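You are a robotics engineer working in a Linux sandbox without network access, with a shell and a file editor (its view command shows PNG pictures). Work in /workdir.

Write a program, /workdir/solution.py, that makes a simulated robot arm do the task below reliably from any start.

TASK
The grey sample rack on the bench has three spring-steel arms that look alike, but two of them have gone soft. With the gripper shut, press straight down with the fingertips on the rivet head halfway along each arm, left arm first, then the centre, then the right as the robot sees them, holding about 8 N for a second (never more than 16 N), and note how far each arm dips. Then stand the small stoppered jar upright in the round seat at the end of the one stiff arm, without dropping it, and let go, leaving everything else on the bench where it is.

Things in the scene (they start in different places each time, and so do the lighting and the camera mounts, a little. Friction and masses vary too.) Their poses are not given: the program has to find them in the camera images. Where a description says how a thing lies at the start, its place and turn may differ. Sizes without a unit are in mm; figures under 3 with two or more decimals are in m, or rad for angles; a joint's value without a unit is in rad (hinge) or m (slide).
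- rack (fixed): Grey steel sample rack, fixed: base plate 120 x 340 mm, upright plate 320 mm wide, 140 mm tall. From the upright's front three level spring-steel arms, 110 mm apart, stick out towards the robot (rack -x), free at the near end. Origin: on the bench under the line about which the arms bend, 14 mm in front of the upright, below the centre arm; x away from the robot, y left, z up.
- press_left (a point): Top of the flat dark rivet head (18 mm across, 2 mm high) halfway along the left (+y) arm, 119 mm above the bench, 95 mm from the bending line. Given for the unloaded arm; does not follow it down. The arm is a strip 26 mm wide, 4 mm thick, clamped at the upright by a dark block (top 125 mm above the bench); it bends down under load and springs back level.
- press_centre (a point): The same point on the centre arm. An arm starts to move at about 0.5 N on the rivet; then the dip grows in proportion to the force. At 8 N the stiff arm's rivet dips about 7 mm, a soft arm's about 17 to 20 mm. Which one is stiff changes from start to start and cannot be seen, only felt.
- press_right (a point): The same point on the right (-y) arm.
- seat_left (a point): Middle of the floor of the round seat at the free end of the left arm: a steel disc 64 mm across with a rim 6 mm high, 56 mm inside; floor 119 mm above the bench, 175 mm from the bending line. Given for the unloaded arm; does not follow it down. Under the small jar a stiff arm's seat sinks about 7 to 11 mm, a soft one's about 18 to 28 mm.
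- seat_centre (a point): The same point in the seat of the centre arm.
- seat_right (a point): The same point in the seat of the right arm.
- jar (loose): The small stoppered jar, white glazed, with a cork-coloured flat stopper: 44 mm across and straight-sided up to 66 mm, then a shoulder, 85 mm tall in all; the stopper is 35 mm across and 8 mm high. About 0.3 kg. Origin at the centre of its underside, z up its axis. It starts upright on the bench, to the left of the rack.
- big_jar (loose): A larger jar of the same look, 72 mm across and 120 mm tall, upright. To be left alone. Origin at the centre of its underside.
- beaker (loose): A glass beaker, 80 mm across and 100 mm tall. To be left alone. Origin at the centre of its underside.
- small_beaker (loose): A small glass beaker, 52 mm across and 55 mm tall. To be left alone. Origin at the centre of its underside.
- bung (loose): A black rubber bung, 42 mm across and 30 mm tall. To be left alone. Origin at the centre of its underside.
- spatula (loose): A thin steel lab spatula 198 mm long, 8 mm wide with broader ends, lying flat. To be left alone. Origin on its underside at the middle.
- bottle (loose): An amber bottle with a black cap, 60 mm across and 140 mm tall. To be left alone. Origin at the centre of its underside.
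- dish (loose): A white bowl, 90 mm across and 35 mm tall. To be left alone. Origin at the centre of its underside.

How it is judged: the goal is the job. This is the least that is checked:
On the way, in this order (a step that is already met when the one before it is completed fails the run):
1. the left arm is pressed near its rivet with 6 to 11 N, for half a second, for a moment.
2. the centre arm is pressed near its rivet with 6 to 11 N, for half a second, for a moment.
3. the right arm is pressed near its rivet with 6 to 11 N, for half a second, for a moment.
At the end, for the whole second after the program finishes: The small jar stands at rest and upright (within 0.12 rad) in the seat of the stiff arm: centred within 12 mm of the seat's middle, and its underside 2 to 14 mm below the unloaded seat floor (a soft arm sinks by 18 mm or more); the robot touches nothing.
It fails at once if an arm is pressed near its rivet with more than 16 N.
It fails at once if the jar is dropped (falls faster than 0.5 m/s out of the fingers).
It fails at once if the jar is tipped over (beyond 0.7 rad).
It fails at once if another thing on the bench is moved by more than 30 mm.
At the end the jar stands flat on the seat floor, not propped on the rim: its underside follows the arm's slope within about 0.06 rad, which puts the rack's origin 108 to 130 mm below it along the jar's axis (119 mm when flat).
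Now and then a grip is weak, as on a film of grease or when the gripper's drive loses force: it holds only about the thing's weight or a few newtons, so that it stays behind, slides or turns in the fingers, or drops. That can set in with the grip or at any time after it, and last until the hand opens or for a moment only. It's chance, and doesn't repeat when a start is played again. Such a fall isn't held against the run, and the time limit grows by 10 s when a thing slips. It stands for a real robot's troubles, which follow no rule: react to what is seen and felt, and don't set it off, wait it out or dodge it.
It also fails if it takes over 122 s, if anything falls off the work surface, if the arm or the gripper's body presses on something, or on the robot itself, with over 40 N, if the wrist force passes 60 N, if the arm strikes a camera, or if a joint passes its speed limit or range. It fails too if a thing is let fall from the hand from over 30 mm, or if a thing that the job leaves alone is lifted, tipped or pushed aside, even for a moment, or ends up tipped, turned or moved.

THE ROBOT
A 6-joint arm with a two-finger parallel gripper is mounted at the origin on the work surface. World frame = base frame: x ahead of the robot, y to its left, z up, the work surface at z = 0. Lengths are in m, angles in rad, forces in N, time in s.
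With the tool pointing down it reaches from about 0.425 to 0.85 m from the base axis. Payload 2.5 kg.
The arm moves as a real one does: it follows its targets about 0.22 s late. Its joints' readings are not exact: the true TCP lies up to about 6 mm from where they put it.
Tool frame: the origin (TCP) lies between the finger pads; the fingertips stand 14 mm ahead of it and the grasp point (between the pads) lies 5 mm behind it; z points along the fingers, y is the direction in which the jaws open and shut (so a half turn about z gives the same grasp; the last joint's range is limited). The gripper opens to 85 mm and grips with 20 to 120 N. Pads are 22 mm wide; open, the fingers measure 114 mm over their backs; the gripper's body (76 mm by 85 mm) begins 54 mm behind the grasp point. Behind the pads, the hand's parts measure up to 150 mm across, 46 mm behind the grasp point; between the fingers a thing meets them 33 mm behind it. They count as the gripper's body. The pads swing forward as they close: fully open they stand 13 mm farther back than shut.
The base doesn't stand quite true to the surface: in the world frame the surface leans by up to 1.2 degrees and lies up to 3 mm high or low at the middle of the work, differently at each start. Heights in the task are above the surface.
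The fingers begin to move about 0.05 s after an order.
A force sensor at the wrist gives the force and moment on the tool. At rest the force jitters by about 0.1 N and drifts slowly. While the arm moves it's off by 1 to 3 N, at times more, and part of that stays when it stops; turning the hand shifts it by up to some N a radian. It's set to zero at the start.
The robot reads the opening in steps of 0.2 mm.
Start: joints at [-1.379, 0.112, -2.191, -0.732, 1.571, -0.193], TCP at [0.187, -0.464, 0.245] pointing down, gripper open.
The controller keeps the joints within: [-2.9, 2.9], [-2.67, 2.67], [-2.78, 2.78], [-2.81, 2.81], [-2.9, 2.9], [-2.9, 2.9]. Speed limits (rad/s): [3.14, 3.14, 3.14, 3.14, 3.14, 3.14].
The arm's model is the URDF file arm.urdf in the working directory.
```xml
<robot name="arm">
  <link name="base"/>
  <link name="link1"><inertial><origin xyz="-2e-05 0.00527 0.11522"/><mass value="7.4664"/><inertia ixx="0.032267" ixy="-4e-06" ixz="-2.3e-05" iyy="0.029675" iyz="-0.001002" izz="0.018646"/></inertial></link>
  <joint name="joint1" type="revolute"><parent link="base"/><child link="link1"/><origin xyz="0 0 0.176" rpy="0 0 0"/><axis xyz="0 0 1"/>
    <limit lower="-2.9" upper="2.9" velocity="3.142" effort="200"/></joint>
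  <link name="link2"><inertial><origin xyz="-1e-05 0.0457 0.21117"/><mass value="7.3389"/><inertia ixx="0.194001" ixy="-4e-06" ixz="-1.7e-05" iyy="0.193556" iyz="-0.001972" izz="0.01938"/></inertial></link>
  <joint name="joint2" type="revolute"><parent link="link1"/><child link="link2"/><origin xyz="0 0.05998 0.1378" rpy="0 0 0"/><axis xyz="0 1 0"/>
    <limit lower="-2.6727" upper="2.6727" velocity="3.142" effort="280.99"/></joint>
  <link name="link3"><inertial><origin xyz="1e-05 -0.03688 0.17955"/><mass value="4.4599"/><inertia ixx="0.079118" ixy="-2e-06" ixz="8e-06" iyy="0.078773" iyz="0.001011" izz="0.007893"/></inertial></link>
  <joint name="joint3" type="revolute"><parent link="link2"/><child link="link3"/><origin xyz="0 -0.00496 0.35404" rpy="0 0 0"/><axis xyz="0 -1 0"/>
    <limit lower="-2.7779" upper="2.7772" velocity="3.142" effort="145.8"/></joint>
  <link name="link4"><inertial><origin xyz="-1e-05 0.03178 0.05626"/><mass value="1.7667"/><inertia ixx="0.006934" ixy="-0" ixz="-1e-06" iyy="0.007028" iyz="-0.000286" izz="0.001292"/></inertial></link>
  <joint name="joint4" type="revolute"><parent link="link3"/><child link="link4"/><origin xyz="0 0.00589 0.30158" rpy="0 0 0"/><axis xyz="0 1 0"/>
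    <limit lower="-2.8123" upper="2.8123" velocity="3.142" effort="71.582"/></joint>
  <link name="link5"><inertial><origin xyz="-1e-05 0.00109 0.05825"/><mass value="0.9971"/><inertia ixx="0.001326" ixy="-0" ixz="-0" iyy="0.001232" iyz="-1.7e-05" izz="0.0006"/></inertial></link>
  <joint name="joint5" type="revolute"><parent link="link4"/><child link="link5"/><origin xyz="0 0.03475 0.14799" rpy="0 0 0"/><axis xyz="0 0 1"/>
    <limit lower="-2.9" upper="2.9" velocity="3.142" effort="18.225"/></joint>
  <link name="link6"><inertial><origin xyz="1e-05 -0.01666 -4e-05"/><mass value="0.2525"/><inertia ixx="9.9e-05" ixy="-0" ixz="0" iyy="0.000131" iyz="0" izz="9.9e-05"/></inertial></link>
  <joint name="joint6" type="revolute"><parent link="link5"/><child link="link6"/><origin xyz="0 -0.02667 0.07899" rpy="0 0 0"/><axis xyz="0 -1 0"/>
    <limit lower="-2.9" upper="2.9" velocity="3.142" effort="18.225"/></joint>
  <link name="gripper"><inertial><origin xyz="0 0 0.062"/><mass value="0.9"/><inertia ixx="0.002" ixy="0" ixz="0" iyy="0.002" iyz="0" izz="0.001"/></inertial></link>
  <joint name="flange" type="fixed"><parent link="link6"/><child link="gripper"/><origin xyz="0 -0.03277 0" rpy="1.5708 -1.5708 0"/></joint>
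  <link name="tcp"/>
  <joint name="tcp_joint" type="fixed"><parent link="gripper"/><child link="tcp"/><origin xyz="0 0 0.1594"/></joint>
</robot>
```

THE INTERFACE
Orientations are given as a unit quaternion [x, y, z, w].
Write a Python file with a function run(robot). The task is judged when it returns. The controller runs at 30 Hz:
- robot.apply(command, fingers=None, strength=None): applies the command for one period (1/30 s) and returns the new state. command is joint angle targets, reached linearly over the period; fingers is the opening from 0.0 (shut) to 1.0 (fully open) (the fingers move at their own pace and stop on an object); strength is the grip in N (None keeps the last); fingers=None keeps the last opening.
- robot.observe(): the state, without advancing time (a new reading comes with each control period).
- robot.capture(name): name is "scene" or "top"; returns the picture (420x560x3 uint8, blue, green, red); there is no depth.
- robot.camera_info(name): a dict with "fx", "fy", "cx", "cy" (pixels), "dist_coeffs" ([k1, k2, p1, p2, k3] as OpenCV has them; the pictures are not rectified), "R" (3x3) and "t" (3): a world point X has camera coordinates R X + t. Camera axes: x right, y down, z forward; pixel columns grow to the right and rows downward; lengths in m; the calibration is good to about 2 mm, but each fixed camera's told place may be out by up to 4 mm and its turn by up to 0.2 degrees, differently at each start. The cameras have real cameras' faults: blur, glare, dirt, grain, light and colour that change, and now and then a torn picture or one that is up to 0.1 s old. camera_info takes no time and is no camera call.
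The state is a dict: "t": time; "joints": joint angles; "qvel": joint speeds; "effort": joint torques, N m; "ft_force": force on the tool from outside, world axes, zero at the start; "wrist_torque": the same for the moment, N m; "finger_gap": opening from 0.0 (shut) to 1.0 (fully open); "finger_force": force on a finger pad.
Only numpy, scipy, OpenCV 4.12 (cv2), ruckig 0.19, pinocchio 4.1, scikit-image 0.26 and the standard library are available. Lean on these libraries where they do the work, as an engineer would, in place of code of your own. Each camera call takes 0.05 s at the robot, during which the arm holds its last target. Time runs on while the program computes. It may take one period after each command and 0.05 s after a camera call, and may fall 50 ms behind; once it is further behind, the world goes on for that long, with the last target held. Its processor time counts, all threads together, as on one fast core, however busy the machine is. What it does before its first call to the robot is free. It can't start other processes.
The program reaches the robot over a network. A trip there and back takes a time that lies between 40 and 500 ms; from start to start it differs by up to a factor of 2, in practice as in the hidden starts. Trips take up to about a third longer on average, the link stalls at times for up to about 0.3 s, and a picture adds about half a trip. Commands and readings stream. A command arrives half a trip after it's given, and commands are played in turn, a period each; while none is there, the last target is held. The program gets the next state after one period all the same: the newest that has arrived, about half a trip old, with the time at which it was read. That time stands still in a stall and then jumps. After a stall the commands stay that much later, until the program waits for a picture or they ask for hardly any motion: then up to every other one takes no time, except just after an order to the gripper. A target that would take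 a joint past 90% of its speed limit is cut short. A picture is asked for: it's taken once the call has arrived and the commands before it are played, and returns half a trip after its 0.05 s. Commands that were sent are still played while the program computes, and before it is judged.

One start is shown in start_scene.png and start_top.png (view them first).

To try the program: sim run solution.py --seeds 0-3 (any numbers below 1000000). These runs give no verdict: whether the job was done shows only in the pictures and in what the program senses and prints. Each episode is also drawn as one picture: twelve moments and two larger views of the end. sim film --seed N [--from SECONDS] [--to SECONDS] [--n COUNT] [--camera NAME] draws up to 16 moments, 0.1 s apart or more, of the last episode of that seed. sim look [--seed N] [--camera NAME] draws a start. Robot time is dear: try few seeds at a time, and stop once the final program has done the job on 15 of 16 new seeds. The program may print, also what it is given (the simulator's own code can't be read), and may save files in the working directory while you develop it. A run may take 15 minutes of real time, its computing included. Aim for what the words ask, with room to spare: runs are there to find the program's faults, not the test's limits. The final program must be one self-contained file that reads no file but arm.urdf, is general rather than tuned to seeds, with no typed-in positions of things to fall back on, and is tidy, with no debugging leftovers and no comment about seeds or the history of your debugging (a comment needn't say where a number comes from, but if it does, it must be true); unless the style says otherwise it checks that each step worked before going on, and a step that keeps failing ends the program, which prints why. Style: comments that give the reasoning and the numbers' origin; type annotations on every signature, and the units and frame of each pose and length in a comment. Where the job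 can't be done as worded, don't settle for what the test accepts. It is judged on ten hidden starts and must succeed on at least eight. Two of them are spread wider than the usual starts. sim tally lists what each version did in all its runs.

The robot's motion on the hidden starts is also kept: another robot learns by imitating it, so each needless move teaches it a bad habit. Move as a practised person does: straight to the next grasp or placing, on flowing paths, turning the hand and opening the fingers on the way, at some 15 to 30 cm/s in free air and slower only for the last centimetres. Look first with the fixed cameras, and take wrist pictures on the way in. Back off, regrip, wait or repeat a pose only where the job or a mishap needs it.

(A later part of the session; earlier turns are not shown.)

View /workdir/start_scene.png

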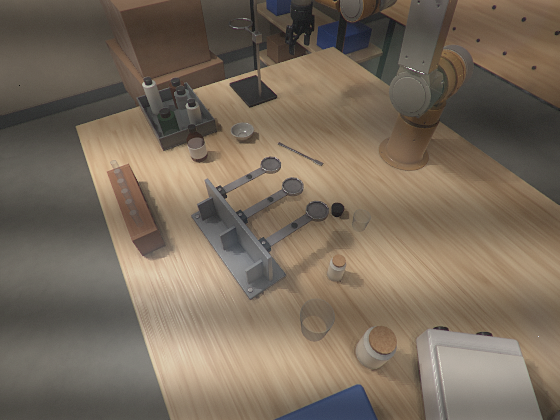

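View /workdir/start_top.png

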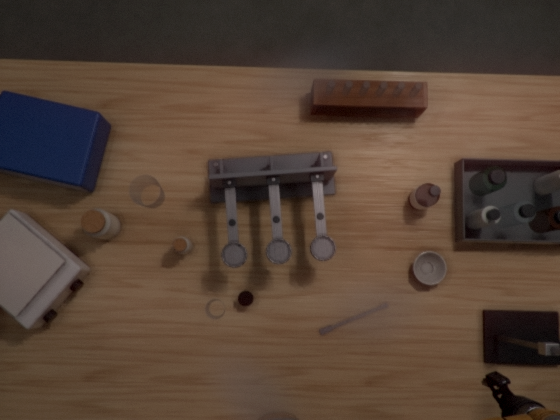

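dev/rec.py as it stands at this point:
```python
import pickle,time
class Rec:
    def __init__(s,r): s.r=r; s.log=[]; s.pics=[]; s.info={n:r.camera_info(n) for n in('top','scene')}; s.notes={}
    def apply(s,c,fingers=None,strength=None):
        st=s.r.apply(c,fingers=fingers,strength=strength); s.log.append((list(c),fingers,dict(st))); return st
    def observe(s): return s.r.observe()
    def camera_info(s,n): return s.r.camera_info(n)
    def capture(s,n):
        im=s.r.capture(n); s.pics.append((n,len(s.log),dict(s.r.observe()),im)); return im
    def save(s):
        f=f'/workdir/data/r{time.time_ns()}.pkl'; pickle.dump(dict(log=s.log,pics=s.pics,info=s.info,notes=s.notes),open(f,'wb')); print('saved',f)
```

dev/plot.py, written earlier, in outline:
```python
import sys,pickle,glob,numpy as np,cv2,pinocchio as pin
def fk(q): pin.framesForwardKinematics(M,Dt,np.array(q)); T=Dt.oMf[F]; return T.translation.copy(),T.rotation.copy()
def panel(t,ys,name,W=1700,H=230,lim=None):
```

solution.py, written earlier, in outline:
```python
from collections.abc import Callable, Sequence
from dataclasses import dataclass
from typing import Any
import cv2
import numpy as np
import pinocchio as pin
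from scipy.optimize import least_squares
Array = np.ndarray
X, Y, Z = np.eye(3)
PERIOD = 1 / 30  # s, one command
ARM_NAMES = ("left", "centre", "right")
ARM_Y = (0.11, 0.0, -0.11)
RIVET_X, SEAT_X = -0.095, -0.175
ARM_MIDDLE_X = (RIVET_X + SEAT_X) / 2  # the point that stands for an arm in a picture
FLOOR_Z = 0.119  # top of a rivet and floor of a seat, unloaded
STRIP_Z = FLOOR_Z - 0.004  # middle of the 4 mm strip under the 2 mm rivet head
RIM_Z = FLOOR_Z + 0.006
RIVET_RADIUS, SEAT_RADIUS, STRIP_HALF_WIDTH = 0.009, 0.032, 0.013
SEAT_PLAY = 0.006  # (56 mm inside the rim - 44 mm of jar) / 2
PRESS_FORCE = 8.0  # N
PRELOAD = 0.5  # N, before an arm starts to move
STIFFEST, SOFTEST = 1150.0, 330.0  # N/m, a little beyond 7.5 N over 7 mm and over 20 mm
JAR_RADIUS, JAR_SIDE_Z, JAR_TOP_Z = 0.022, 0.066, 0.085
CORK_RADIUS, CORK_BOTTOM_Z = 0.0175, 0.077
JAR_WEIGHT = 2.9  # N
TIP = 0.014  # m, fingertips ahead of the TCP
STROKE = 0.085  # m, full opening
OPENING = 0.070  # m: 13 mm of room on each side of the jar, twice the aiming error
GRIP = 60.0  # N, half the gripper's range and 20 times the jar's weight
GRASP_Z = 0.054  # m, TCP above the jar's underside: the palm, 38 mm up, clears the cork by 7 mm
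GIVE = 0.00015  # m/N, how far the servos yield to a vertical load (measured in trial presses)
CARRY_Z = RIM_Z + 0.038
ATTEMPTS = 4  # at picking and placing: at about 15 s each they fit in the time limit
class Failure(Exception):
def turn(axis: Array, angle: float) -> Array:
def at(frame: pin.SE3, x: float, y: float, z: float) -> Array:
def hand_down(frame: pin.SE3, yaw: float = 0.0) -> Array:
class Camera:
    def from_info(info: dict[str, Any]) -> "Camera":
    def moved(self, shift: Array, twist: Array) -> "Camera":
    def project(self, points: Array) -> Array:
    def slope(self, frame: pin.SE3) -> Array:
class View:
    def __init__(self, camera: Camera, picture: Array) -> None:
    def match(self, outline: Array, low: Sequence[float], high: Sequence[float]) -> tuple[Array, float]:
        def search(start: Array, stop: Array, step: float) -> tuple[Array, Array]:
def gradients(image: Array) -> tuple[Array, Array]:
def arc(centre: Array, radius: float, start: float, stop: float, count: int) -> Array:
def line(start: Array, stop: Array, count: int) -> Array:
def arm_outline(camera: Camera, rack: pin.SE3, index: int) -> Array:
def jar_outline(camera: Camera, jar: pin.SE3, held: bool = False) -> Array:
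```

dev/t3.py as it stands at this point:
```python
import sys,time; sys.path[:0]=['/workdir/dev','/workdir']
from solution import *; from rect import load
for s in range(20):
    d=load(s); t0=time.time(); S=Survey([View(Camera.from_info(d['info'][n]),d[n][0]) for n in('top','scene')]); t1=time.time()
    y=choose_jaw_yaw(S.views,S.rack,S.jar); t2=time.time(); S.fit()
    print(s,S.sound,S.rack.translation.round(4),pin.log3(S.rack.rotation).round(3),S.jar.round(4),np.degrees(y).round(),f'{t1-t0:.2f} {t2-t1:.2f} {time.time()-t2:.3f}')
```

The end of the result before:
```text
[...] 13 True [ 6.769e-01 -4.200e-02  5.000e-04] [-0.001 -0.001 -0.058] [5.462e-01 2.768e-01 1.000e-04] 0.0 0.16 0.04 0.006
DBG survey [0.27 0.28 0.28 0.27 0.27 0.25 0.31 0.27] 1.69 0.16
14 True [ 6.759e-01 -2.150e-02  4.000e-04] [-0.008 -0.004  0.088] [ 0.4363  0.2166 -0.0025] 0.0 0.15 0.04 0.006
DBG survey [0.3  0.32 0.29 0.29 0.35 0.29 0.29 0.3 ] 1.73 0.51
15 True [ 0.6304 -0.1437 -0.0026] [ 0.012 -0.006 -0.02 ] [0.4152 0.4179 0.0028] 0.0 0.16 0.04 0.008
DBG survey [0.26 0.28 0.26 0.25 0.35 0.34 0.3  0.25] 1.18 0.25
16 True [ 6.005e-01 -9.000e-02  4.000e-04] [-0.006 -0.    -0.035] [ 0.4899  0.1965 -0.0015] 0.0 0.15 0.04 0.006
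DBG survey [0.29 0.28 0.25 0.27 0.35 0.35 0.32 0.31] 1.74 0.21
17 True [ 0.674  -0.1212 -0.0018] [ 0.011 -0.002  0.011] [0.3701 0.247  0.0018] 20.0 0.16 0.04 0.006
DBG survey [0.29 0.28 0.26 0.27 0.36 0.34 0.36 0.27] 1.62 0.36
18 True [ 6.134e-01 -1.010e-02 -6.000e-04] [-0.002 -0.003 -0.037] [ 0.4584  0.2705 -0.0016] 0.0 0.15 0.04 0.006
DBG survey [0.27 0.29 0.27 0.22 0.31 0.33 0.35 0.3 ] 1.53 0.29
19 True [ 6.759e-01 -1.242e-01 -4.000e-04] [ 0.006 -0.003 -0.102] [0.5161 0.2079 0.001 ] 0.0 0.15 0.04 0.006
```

```bash
cd /workdir; cat > dev/w.py <<'E'
import sys; sys.path[:0]=['/workdir/dev','/workdir']
from rec import Rec
import solution
def run(robot):
    r=Rec(robot)
    try: solution.run(r)
    finally: r.save()
E
cat > dev/go.sh <<'E'
#!/bin/bash
cd /workdir; sim run ${2:-dev/w.py} --seeds $1 > log.txt; cat log.txt >> dev/all.txt; python - <<'P'
import re,os
t=open('log.txt').read()
for blk in re.split(r'(?m)^(?=seed \d+:)',t):
    m=re.match(r'seed (\d+):',blk); f=re.search(r'saved (\S+)',blk)
    if m and f: os.rename(f[1],f'data/e{m[1]}.pkl')
print(re.sub(r'.*saved.*\n','',t).replace('(forces smoothed over 0.04 s; joint_speed as a share of its limit)',''))
P
E
chmod +x dev/go.sh; mv data/r1*.pkl data/exp3.pkl; dev/go.sh 0-2; python dev/plot.py data/e0.pkl
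```

View /workdir/pics/a.png

```text
seed 0: ran (30.23 s, 0.23 s of it while the program computed)
  peaks : {'wrist_N': 11.78, 'joint_speed': 0.34}
  printed:
    DBG survey [0.28 0.27 0.26 0.28 0.3  0.28 0.23 0.26] 1.57 0.25
    DBG press 7.96 [1.  0.6 7.7] -0.23 2.3
    The left arm dips 16.6 mm under 8 N.
    DBG press 8.42 [-3.3  2.1  8.4] -0.02 -0.4
    The centre arm dips 7.7 mm under 8 N.
    DBG press 7.9 [4.1 0.1 7.9] 0.01 -0.4
    The right arm dips 19.0 mm under 8 N.
    The centre arm is the stiff one.
    DBG yaw 0.3490658503988659
    DBG grip 41.9 61.6 -0.2
    DBG held 0.23 [0.92 0.33] [-2.4  1.5 -0.5] [np.float64(1.3), np.float64(7.6)]
    DBG down 3.43 10.7 -0.25
    DBG standing 0.25 [1. 1.]
    The jar stands in its seat.
seed 1: ran (30.87 s, 0.22 s of it while the program computed)
  peaks : {'wrist_N': 10.62, 'joint_speed': 0.27}
  printed:
    DBG survey [0.26 0.26 0.26 0.23 0.39 0.29 0.32 0.4 ] 1.68 0.28
    DBG press 8.61 [-7.3  0.5  8.8] 0.16 1.8
    The left arm dips 7.7 mm under 8 N.
    DBG press 7.97 [-1.9  1.1  8.3] 0.29 0.1
    The centre arm dips 19.8 mm under 8 N.
    DBG press 8.26 [-3.2  1.8  8.5] 0.15 -0.5
    The right arm dips 16.7 mm under 8 N.
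    The left arm is the stiff one.
    DBG yaw 0.0
    DBG grip 41.9 61.9 -0.41
    DBG held 0.26 [1.75 1.25] [-1.9  4.8 -1.2] [np.float64(8.5), np.float64(9.9)]
    DBG down 2.68 8.4 -0.98
    DBG standing 0.31 [-2.3 -2.3]
    The jar stands in its seat.
seed 2: ran (28.02 s, 0.22 s of it while the program computed)
  peaks : {'wrist_N': 11.64, 'joint_speed': 0.31}
  printed:
    DBG survey [0.23 0.22 0.22 0.23 0.35 0.35 0.38 0.36] 1.6 0.36
    DBG press 8.14 [-3.  -0.1  8.5] 0.31 1.0
    The left arm dips 19.1 mm under 8 N.
    DBG press 8.68 [-7.8  1.2  8.8] 0.11 -0.5
    The centre arm dips 7.4 mm under 8 N.
    DBG press 8.25 [-3.4  2.3  8.4] 0.14 -0.4
    The right arm dips 16.1 mm under 8 N.
    The centre arm is the stiff one.
    DBG yaw 0.0
    DBG grip 41.9 63.2 0.01
    DBG held 0.31 [0.58 1.17] [-0.1  3.1 -1.1] [np.float64(4.2), np.float64(7.3)]
    DBG down 2.73 8.2 -0.09
    DBG standing 0.33 [-0.1  0.5]
    The jar stands in its seat.
seed 0 drawn, picture: /workdir/pics/film_26_0.png
seed 1 drawn, picture: /workdir/pics/film_26_1.png
seed 2 drawn, picture: /workdir/pics/film_26_2.png
3 run
```

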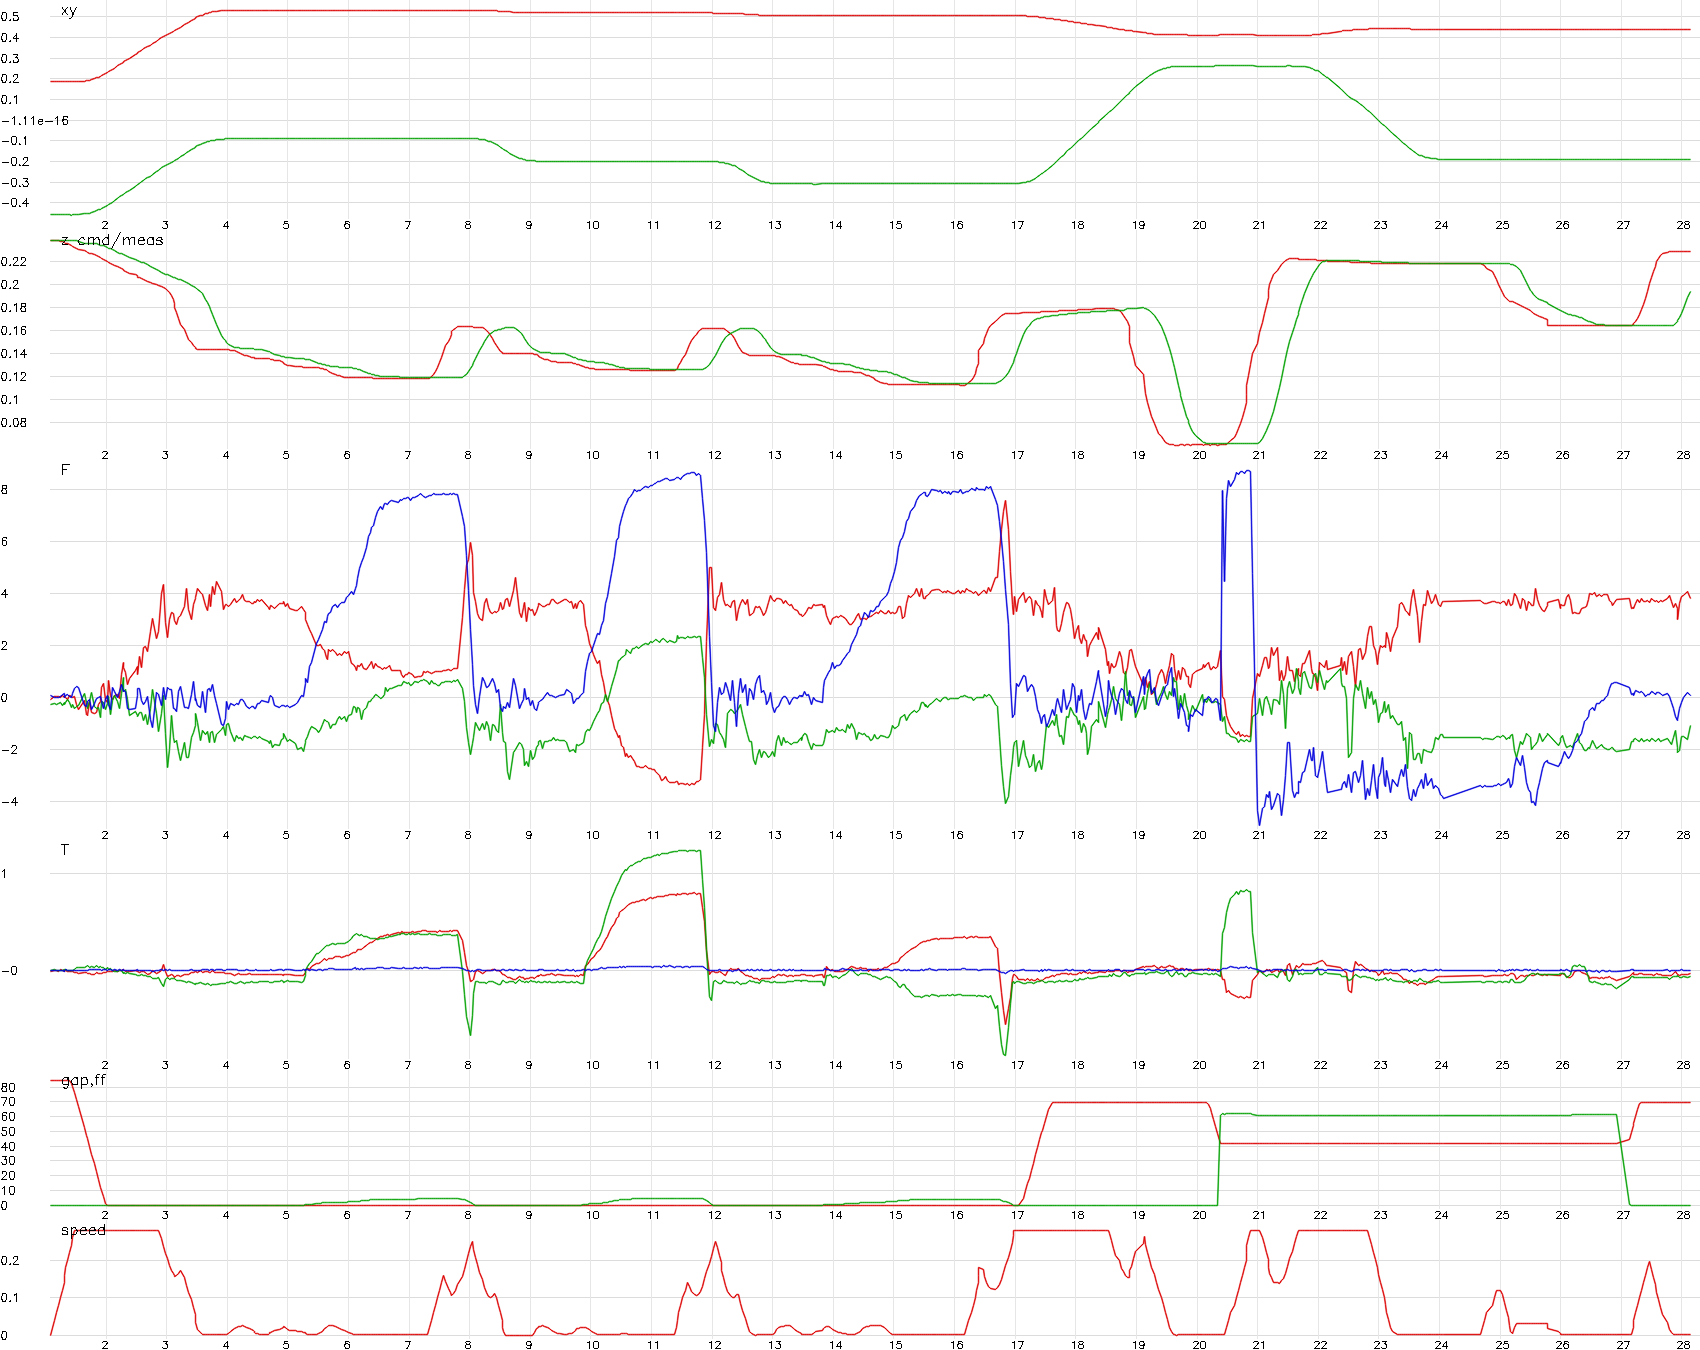

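```bash
cd /workdir; cat > dev/t4.py <<'E'
import sys,time,pickle; sys.path[:0]=['/workdir/dev','/workdir']
from solution import *; from plot import fk
np.set_printoptions(precision=3,suppress=True,linewidth=200)
A=[];B=[]
for s in(0,1,2):
    d=pickle.load(open(f'data/e{s}.pkl','rb')); L=d['log']
    pc=np.array([fk(l[0])[0] for l in L]); pm=np.array([fk(l[2]['joints'])[0] for l in L]); F=np.array([l[2]['ft_force'] for l in L]); gap=np.array([l[2]['finger_gap'] for l in L])
    on=(F[:,2]>7)&(gap<.05); idx=np.where(on[:-1]&~on[1:])[0]
    for i in idx:
        j=i
        while np.linalg.norm(pc[j]-pm[j])>.003: j-=1
        j-=3; k=j
        while F[k,2]>.7: k-=1
        f=F[j-3:j].mean(0)-F[k-10:k-2].mean(0); q1=L[j][0][0]; R=turn(Z,-q1); e=R@(pm[j]-pc[j])*1e3; f=R@f
        print(s,round(np.hypot(*pc[j,:2]),2),f,e); A.append(f); B.append(e)
print(np.linalg.lstsq(np.array(A)[:,[0,2]],np.array(B),rcond=None)[0])
T=[]
for s in(0,1,2):
    d=pickle.load(open(f'data/e{s}.pkl','rb')); rack,jar,cp=d['notes']['survey']; cam=Camera.from_info(d['info']['scene']); cam.pose=cp[1]
    n,i,st,im=d['pics'][2]; v=View(cam,im); p,R=fk(st['joints']); hand=pin.SE3(R,p); nominal=pin.SE3(hand_down(pin.SE3.Identity()).T,GRASP_Z*Z)
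    print([round(v.match(jar_outline(cam,hand*pin.SE3(turn(Y,t),np.zeros(3))*nominal,True),(-6,-5),(6,12))[1],3) for t in np.arange(-.3,.31,.05)])
    C=jar_outline(cam,hand*nominal,True); sh,q=v.match(C,(-6,-5),(6,12)); u=cam.project(p).astype(int)
    for k,(n,i,st,im) in enumerate(d['pics'][2:4]):
        big=cv2.resize(im,None,fx=8,fy=8,interpolation=cv2.INTER_CUBIC)
        if k==0:
            for w in (cam.project(C)+sh).reshape(-1,2): cv2.circle(big,(int(w[0]*8+4),int(w[1]*8+4)),1,(0,255,0))
        T.append(big[(u[1]-25)*8:(u[1]+45)*8,(u[0]-30)*8:(u[0]+30)*8])
cv2.imwrite('pics/a.png',np.vstack([np.hstack(T[0::2]),np.hstack(T[1::2])]))
E
python dev/t4.py
```

View /workdir/pics/a.png

```text
0 0.54 [-3.229  1.433  7.911] [0.826 0.311 1.085]
0 0.56 [-7.887  0.001  8.357] [0.146 0.092 0.688]
0 0.59 [-0.539  1.744  7.894] [1.06  0.621 1.487]
1 0.51 [-6.243 -0.782  8.193] [ 0.255 -0.013  0.627]
1 0.54 [-1.429  0.966  7.931] [0.992 0.387 1.299]
1 0.59 [-2.721  0.668  8.185] [0.736 0.312 0.91 ]
2 0.6 [-2.72   0.507  8.312] [1.261 0.244 1.438]
2 0.6 [-7.337  0.158  8.646] [0.228 0.174 0.6  ]
2 0.61 [-4.066  1.579  8.204] [0.863 0.496 1.148]
[[0.153 0.065 0.132]
 [0.162 0.067 0.191]]
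[0.152, 0.169, 0.18, 0.191, 0.214, 0.226, 0.228, 0.227, 0.225, 0.196, 0.155, 0.144, 0.145]
[0.17, 0.169, 0.163, 0.157, 0.2, 0.241, 0.259, 0.268, 0.255, 0.222, 0.189, 0.137, 0.14]
[0.174, 0.167, 0.17, 0.205, 0.245, 0.265, 0.308, 0.326, 0.317, 0.28, 0.23, 0.22, 0.213]
```

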